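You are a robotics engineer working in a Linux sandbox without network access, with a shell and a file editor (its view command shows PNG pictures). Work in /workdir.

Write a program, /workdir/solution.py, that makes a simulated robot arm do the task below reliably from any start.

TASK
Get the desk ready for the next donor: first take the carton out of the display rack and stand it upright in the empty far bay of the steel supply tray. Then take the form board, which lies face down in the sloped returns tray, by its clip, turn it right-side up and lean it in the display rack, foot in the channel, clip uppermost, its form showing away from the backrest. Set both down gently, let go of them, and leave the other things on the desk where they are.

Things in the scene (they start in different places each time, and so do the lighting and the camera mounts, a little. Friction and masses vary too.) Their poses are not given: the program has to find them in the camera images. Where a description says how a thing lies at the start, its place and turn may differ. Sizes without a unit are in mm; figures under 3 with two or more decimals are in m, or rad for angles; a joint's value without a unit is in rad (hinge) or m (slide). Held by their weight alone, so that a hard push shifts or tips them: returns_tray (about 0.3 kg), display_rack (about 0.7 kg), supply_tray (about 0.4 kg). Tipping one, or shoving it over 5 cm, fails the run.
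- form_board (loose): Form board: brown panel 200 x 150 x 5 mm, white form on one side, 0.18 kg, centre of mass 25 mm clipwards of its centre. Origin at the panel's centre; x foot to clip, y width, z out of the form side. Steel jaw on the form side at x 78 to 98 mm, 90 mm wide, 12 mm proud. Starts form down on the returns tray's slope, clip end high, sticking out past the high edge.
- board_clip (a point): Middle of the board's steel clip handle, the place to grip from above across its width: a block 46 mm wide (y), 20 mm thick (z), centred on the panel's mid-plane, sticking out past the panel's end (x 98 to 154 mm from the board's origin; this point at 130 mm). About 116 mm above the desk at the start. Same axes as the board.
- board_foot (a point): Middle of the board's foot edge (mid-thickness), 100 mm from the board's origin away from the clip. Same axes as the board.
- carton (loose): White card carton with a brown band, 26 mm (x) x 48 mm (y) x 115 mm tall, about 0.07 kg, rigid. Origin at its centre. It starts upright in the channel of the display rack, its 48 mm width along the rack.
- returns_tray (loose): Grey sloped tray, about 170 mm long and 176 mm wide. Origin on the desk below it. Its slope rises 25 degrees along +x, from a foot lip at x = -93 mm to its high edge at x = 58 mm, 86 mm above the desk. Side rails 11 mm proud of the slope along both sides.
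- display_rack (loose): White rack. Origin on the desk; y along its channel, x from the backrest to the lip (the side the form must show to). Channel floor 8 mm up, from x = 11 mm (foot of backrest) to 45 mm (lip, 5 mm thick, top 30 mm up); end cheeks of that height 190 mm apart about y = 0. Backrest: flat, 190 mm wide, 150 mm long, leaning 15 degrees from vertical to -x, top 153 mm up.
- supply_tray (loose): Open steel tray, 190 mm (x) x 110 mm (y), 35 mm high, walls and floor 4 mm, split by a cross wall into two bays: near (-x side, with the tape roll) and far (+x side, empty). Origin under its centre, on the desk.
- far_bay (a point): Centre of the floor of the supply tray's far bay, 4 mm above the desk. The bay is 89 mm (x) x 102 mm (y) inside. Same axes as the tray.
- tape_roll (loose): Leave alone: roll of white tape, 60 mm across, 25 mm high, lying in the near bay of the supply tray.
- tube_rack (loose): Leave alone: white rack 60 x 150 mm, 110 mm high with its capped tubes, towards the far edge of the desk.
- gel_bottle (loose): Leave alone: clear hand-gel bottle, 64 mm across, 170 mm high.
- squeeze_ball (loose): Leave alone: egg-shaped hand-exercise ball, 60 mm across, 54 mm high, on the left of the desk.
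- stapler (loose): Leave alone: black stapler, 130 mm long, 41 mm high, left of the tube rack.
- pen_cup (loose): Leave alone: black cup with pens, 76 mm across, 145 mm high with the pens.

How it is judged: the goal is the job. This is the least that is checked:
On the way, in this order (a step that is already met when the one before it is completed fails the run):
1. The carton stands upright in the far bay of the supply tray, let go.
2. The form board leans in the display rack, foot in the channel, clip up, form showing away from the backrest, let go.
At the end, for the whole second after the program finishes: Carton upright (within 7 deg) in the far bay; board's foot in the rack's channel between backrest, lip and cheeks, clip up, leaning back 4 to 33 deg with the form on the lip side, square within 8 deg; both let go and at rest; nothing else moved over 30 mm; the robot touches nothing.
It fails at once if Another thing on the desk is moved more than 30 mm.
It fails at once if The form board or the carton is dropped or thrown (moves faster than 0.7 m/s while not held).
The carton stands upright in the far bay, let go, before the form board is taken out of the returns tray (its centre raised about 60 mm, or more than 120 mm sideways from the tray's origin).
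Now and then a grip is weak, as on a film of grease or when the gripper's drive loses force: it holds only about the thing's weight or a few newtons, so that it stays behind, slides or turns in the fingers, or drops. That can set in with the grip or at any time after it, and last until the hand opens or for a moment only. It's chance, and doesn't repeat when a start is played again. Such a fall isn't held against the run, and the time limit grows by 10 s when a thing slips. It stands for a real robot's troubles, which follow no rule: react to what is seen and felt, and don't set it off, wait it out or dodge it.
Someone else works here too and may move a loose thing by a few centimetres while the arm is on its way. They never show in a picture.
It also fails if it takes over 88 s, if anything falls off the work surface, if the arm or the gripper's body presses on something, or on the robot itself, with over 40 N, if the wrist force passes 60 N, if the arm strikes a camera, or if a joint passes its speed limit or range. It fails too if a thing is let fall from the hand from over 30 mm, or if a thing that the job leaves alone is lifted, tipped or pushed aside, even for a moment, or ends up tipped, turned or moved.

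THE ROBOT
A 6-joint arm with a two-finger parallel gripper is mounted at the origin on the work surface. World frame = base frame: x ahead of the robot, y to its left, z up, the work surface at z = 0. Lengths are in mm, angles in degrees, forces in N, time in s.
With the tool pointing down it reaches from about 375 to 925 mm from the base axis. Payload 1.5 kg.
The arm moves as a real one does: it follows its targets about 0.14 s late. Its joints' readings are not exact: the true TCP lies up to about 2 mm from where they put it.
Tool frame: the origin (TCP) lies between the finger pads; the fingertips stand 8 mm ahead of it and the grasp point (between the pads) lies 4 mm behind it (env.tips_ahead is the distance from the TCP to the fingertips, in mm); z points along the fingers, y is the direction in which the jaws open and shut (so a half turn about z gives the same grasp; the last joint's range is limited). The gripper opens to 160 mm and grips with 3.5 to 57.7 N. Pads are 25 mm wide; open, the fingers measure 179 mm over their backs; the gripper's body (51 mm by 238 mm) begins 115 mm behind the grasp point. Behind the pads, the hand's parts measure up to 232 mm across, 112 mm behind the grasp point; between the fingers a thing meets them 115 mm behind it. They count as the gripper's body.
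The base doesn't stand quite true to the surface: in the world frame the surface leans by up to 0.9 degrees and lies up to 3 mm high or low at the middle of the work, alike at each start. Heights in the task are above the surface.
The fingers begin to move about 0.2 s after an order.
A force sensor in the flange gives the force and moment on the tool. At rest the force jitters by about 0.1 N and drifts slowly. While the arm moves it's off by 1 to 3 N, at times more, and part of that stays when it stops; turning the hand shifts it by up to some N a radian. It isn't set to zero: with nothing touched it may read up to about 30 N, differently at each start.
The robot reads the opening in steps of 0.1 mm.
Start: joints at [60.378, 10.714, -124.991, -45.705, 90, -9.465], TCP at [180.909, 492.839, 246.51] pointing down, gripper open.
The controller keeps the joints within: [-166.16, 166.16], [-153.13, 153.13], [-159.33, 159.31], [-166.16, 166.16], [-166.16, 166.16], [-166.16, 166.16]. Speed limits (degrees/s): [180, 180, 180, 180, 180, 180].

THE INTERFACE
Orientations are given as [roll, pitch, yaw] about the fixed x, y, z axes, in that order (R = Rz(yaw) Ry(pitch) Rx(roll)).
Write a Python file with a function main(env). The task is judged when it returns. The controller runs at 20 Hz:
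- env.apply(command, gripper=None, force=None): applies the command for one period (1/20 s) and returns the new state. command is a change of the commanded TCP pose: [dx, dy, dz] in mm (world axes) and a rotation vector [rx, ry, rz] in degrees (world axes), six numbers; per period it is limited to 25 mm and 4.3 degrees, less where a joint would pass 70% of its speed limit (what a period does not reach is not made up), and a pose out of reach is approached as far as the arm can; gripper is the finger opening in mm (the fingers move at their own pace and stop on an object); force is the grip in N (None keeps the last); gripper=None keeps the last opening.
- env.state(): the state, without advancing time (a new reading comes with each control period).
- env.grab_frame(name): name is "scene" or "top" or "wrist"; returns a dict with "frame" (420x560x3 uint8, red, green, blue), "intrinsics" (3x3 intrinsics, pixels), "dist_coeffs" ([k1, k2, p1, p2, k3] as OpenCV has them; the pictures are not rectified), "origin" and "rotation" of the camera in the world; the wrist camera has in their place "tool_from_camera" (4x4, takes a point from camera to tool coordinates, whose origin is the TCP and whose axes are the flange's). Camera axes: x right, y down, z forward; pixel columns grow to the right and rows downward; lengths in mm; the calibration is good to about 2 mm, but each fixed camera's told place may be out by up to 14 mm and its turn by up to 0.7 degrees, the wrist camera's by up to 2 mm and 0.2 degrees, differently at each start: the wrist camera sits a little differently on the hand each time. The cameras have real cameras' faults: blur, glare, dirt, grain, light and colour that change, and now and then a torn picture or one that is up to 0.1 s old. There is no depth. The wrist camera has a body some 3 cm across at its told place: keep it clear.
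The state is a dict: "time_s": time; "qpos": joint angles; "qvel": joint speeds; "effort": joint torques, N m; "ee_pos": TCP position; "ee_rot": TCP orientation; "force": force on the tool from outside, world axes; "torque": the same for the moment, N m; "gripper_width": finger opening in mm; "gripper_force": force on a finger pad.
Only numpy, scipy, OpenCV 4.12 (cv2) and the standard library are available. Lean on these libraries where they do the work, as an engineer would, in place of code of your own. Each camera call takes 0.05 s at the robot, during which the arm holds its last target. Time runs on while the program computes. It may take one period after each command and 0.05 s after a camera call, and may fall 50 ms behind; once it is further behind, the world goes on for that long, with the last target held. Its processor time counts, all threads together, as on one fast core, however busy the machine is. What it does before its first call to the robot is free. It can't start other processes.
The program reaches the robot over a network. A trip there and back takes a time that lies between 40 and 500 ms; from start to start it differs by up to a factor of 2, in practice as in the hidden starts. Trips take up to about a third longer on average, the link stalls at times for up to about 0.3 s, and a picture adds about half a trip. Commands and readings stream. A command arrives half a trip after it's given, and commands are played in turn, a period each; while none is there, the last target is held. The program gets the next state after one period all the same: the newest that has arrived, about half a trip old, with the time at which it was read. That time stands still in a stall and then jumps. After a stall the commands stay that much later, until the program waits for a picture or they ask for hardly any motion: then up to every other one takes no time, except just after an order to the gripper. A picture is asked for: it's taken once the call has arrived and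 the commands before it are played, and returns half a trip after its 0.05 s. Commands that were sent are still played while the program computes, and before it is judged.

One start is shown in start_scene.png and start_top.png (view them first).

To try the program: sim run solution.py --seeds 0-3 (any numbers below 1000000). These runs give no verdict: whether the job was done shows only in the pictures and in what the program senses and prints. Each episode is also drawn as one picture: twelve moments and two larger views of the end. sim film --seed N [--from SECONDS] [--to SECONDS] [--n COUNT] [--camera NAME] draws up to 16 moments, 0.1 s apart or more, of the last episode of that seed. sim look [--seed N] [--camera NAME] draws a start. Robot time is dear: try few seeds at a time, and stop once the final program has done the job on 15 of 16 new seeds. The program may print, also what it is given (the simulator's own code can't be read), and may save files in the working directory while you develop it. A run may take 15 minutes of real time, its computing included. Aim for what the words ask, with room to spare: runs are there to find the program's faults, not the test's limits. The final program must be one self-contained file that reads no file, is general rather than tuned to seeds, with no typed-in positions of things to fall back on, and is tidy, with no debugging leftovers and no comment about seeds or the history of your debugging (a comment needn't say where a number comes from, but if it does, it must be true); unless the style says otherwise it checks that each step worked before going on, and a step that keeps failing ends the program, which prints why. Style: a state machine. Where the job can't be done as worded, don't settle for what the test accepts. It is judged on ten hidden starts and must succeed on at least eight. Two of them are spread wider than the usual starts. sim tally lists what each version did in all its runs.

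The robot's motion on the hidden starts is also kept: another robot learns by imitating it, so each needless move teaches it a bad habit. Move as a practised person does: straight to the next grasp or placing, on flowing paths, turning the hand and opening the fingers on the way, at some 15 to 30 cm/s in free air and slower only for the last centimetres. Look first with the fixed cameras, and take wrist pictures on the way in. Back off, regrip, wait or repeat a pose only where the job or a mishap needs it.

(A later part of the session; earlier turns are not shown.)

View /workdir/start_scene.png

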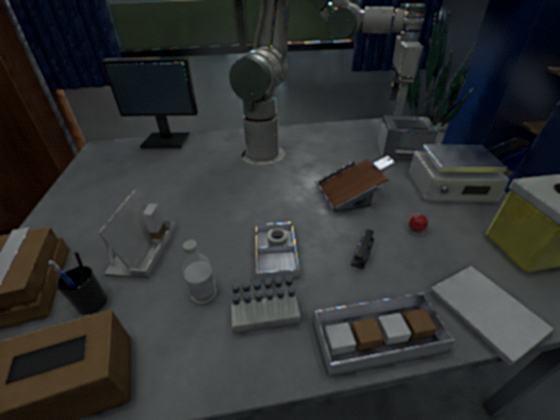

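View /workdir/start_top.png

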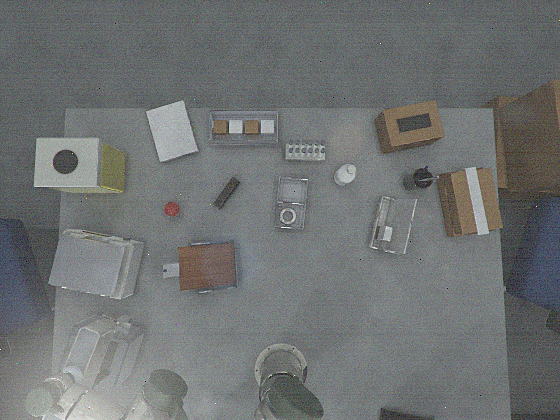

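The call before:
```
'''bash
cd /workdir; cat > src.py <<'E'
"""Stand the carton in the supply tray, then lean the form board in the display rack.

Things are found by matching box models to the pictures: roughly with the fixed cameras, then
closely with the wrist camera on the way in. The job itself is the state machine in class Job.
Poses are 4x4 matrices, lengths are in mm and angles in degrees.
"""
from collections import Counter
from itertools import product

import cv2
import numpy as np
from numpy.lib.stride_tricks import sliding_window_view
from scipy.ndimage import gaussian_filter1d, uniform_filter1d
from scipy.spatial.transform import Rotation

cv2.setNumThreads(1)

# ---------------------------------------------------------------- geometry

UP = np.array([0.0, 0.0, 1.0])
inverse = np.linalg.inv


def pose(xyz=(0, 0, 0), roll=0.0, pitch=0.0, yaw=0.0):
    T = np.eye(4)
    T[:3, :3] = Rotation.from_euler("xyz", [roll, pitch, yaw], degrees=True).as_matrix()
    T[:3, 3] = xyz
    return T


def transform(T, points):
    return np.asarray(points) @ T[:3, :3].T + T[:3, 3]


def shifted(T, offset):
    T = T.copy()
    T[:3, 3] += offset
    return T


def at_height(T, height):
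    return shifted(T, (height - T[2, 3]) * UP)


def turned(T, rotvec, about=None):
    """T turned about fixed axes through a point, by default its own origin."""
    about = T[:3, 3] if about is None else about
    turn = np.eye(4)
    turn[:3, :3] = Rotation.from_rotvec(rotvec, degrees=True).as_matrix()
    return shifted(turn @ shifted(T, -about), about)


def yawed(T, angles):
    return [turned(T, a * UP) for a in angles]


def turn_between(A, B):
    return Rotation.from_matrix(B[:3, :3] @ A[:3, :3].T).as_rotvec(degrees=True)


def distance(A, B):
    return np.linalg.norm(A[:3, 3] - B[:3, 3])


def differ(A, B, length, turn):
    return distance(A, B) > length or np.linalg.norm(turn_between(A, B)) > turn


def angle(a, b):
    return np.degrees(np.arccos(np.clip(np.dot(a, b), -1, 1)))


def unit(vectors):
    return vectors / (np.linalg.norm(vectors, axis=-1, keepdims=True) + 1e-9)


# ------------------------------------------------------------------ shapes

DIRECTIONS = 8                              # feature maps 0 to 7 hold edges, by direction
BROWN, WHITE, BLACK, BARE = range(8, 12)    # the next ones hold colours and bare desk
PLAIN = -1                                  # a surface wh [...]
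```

View /workdir/m.png

```text
76134 carton 0.43 [ 3.1 -0.  -2.6  0.   1.5 -0. ] 0.23
     [-1.2  0.  -3.  -0.  -0.5  0. ]
     [-13.6   0.   21.5   0.   27.7  -0. ]
     [-2.9  0.  -6.8 -0.  -1.5  0. ]
  false scores [0.36, 0.33, 0.27] 0.34
  board 0.44 [ 0. -0.  0.  0.  0. -0.] 0.47
     [ 8.  -0.  -1.4  0.   0.5 -0. ]
     [ 7.8 -0.  -1.4  0.   0.5 -0. ]
     [ 6.  -0.  -0.8  0.   0.8 -0. ]
     [ 0.8 -0.  -0.1  0.   0.3 -0. ]
moved? 0.85 [0. 0.]
moved? 0.85 [0. 0.]
   rolled moved? 0.38 [ 3. -1.]
   rolled moved? 0.68 [0. 3.]
   rolled moved? 0.53 [-3.  3.]
  check (np.float64(0.38), 42, 0, [0.32, 0.43])
  check (np.float64(0.27), 14, -18, [0.27])
88215 carton 0.57 [ 2.1  0.   3.3 -0.   0.8 -0. ] 0.22
     [ 0.7  0.   0.7 -0.   0.2 -0. ]
     [-1.5 -0.  -3.5  0.  -0.3  0. ]
     [ 2.   0.   3.5 -0.   0.7 -0. ]
  false scores [0.33, 0.41, 0.3] 0.42
  board 0.56 [-1.  0. -0. -0.  0.  0.] 0.49
     [-1.5  0.  -0.  -0.   0.   0. ]
     [-1.   0.   0.5  0.   0.2 -0. ]
     [-1.7  0.   0.  -0.   0.   0. ]
     [ 1.3  0.   1.7  0.   1.2 -0. ]
moved? 0.87 [0. 0.]
moved? 0.89 [0. 0.]
   rolled moved? 0.48 [ 3. -1.]
   rolled moved? 0.71 [0. 3.]
   rolled moved? 0.54 [-3.  3.]
  check (np.float64(0.58), 42, 0, [0.52, 0.65])
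  check (np.float64(0.41), 18, -18, [0.41])
00318 carton 0.49 [-2.5 -0.   2.6 -0.   4.7 -0. ] 0.21
     [ 0.5  0.   1.5 -0.   0.3 -0. ]
     [ 2.4  0.  -1.9  0.  -4.2  0. ]
     [ 0.4  0.  -0.5  0.  -0.7  0. ]
  false scores [0.38, 0.35, 0.33] 0.33
  board 0.5 [ 1.7 -0.  -1.   0.   0.   0. ] 0.46
     [ 0. -0.  0.  0.  0. -0.]
     [-2.7 -0.  -0.2 -0.  -0.5  0. ]
     [-3.   0.  -0.  -0.  -0.8  0. ]
     [-2.4 -0.  -0.1 -0.  -0.5  0. ]
moved? 0.8 [0. 0.]
moved? 0.86 [0. 0.]
   rolled moved? 0.5 [ 3. -2.]
   rolled moved? 0.64 [0. 3.]
   rolled moved? 0.53 [-3.  3.]
  check (np.float64(0.56), 38, 0, [0.48, 0.65])
  check (np.float64(0.22), 18, -18, [0.22])
72551 carton 0.54 [ 0.   0.   0.8 -0.   0.   0. ] 0.21
     [-0.  0.  0. -0.  0.  0.]
     [-2.2 -0.  -4.3  0.  -0.5  0. ]
     [ 3.3 -0.   5.9 -0.   1.5 -0. ]
  false scores [0.39, 0.38, 0.31] 0.36
84017 carton 0.59 [ 0.3  0.  -0.7 -0.   0.8 -0. ] 0.21
     [-1.3 -0.  -2.5  0.  -0.8  0. ]
     [ 0.2  0.   0.5  0.  -0.3  0. ]
     [-0.3 -0.  -0.5  0.  -0.8  0. ]
  false scores [0.36, 0.39, 0.36] 0.39
  board 0.61 [ 0.8  0.  -0.   0.   0.  -0. ] 0.46
     [ 1.   0.   0.3  0.   0.5 -0. ]
     [-2.6 -0.  -0.4 -0.  -0.5  0. ]
     [ 4.4 -0.  -1.   0.   0.  -0. ]
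     [ 0.   0.   0.7  0.   0.3 -0. ]
moved? 0.73 [0. 0.]
moved? 0.7 [0. 0.]
   rolled moved? 0.41 [3. 0.]
   rolled moved? 0.54 [0. 3.]
   rolled moved? 0.43 [-3.  3.]
  check (np.float64(0.61), 38, 0, [0.6, 0.62])
  check (np.float64(0.37), 18, 12, [0.37])
100 0.67 0.54 0.57 | 0.60  648 -239 | 0.65  634 -442 | 0.60  773  -40 rack yaw 77
101 0.72 0.49 0.52 | 0.56  728 -234 | 0.72  602 -494 | 0.59  782  -15 rack yaw 67
102 0.71 0.51 0.56 | 0.62  719 -212 | 0.65  678 -511 | 0.64  785  -80 rack yaw 73
103 0.71 0.53 0.49 | 0.58  646 -195 | 0.68  669 -471 | 0.63  749  -82 rack yaw 73
104 0.71 0.48 0.57 | 0.61  749 -164 | 0.69  649 -502 | 0.66  781   39 rack yaw 67
105 0.68 0.51 0.52 | 0.54  705 -220 | 0.55  667 -507 | 0.62  746   -8 rack yaw 70
106 0.70 0.45 0.57 | 0.61  674 -213 | 0.71  635 -421 | 0.59  767   16 rack yaw 63
107 0.71 0.52 0.58 | 0.61  693 -249 | 0.68  664 -480 | 0.50  828  386 rack yaw 80
108 0.68 0.50 0.51 | 0.63  666 -239 | 0.63  644 -491 | 0.65  775  -42 rack yaw 80
109 0.69 0.46 0.51 | 0.58  710 -284 | 0.72  627 -433 | 0.60  768  -98 rack yaw 70
110 0.69 0.46 0.50 | 0.49  758 -198 | 0.73  642 -424 | 0.59  778   55 rack yaw 76
111 0.69 0.53 0.51 | 0.58  639 -228 | 0.71  679 -445 | 0.62  764   98 rack yaw 80
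112 0.66 0.50 0.50 | 0.59  690 -213 | 0.69  692 -470 | 0.63  783  118 rack yaw 67
113 0.67 0.52 0.50 | 0.59  716 -257 | 0.70  641 -433 | 0.64  730    4 rack yaw 63
114 0.62 0.50 0.56 | 0.57  651 -216 | 0.68  659 -450 | 0.65  778  -27 rack yaw 70
115 0.60 0.46 0.45 | 0.57  694 -269 | 0.63  655 -447 | 0.56  804  -98 rack yaw 70
116 0.63 0.47 0.53 | 0.61  650 -252 | 0.58  672 -505 | 0.64  785   11 rack yaw 70
117 0.65 0.48 0.47 | 0.53  649 -280 | 0.63  696 -500 | 0.57  766  -27 rack yaw 67
118 0.68 0.45 0.44 | 0.47  649 -242 | 0.63  658 -553 | 0.56  762    4 rack yaw 80
119 0.71 0.52 0.58 | 0.55  698 -298 | 0.64  689 -475 | 0.66  781  -39 rack yaw 63
120 0.68 0.45 0.50 | 0.56  712 -219 | 0.67  679 -476 | 0.59  778    4 rack yaw 67
121 0.66 0.53 0.50 | 0.61  611 -286 | 0.64  649 -420 | 0.64  786   27 rack yaw 67
122 0.65 0.46 0.51 | 0.57  731 -193 | 0.57  679 -469 | 0.61  770  -24 rack yaw 63
123 0.60 0.51 0.52 | 0.60  685 -223 | 0.47  660 -473 | 0.60  810 -113 rack yaw 67
124 0.71 0.47 0.49 | 0.64  693 -302 | 0.69  651 -473 | 0.64  782  -28 rack yaw 70
125 0.69 0.46 0.49 | 0.63  800 -174 | 0.67  665 -455 | 0.57  742   12 rack yaw 80
126 0.72 0.54 0.57 | 0.58  671 -211 | 0.73  627 -483 | 0.65  786  -36 rack yaw 80
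127 0.67 0.44 0.58 | 0.63  709 -257 | 0.67  653 -442 | 0.61  750  -16 rack yaw 77
128 0.70 0.44 0.56 | 0.57  705 -174 | 0.52  648 -469 | 0.60  742  -43 rack yaw 77
129 0.68 0.43 0.49 | 0.48  615 -243 | 0.68  664 -458 | 0.61  757  -44 rack yaw 67
130 0.59 0.41 0.44 | 0.51  686 -273 | 0.64  628 -500 | 0.59  788  -55 rack yaw 70
131 0.68 0.50 0.51 | 0.61  709 -231 | 0.71  646 -465 | 0.59  775  -55 rack yaw 73
132 0.69 0.49 0.46 | 0.62  639 -175 | 0.70  685 -417 | 0.62  789  -25 rack yaw 80
133 0.67 0.52 0.48 | 0.57  620 -201 | 0.64  657 -447 | 0.63  871 -122 rack yaw 77
134 0.67 0.46 0.46 | 0.56  675 -229 | 0.64  595 -560 | 0.57  754  -35 rack yaw 73
135 0.70 0.51 0.60 | 0.60  697 -211 | 0.67  656 -439 | 0.62  774   -0 rack yaw 70
136 0.70 0.51 0.56 | 0.61  743 -205 | 0.71  673 -480 | 0.65  758   23 rack yaw 63
137 0.68 0.44 0.51 | 0.66  663 -217 | 0.67  676 -429 | 0.59  797  -45 rack yaw 67
138 0.68 0.46 0.46 | 0.61  647 -243 | 0.67  619 -453 | 0.62  791    7 rack yaw 63
139 0.65 0.49 0.46 | 0.56  685 -194 | 0.60  669 -479 | 0.59  791  -19 rack yaw 63
140 0.67 0.50 0.56 | 0.66  676 -134 | 0.72  661 -445 | 0.66  782  -66 rack yaw 66
141 0.65 0.45 0.48 | 0.58  694 -296 | 0.62  670 -467 | 0.57  838 -143 rack yaw 67
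142 0.59 0.45 0.48 | 0.56  702 -215 | 0.58  624 -456 | 0.56  778   23 rack yaw 64
143 0.58 0.49 0.57 | 0.61  745 -308 | 0.51  620 -503 | 0.66  754   -0 rack yaw 63
144 0.58 0.46 0.48 | 0.60  693 -270 | 0.70  696 -406 | 0.63  761  -59 rack yaw 77
145 0.66 0.46 0.54 | 0.60  709 -241 | 0.67  669 -455 | 0.62  774  -12 rack yaw 77
146 0.53 0.40 0.33 | 0.48  671 -248 | 0.63  653 -495 | 0.48  758  -90 rack yaw 76
147 0.71 0.45 0.52 | 0.53  560 -229 | 0.69  629 -465 | 0.64  807 -158 rack yaw 73
```

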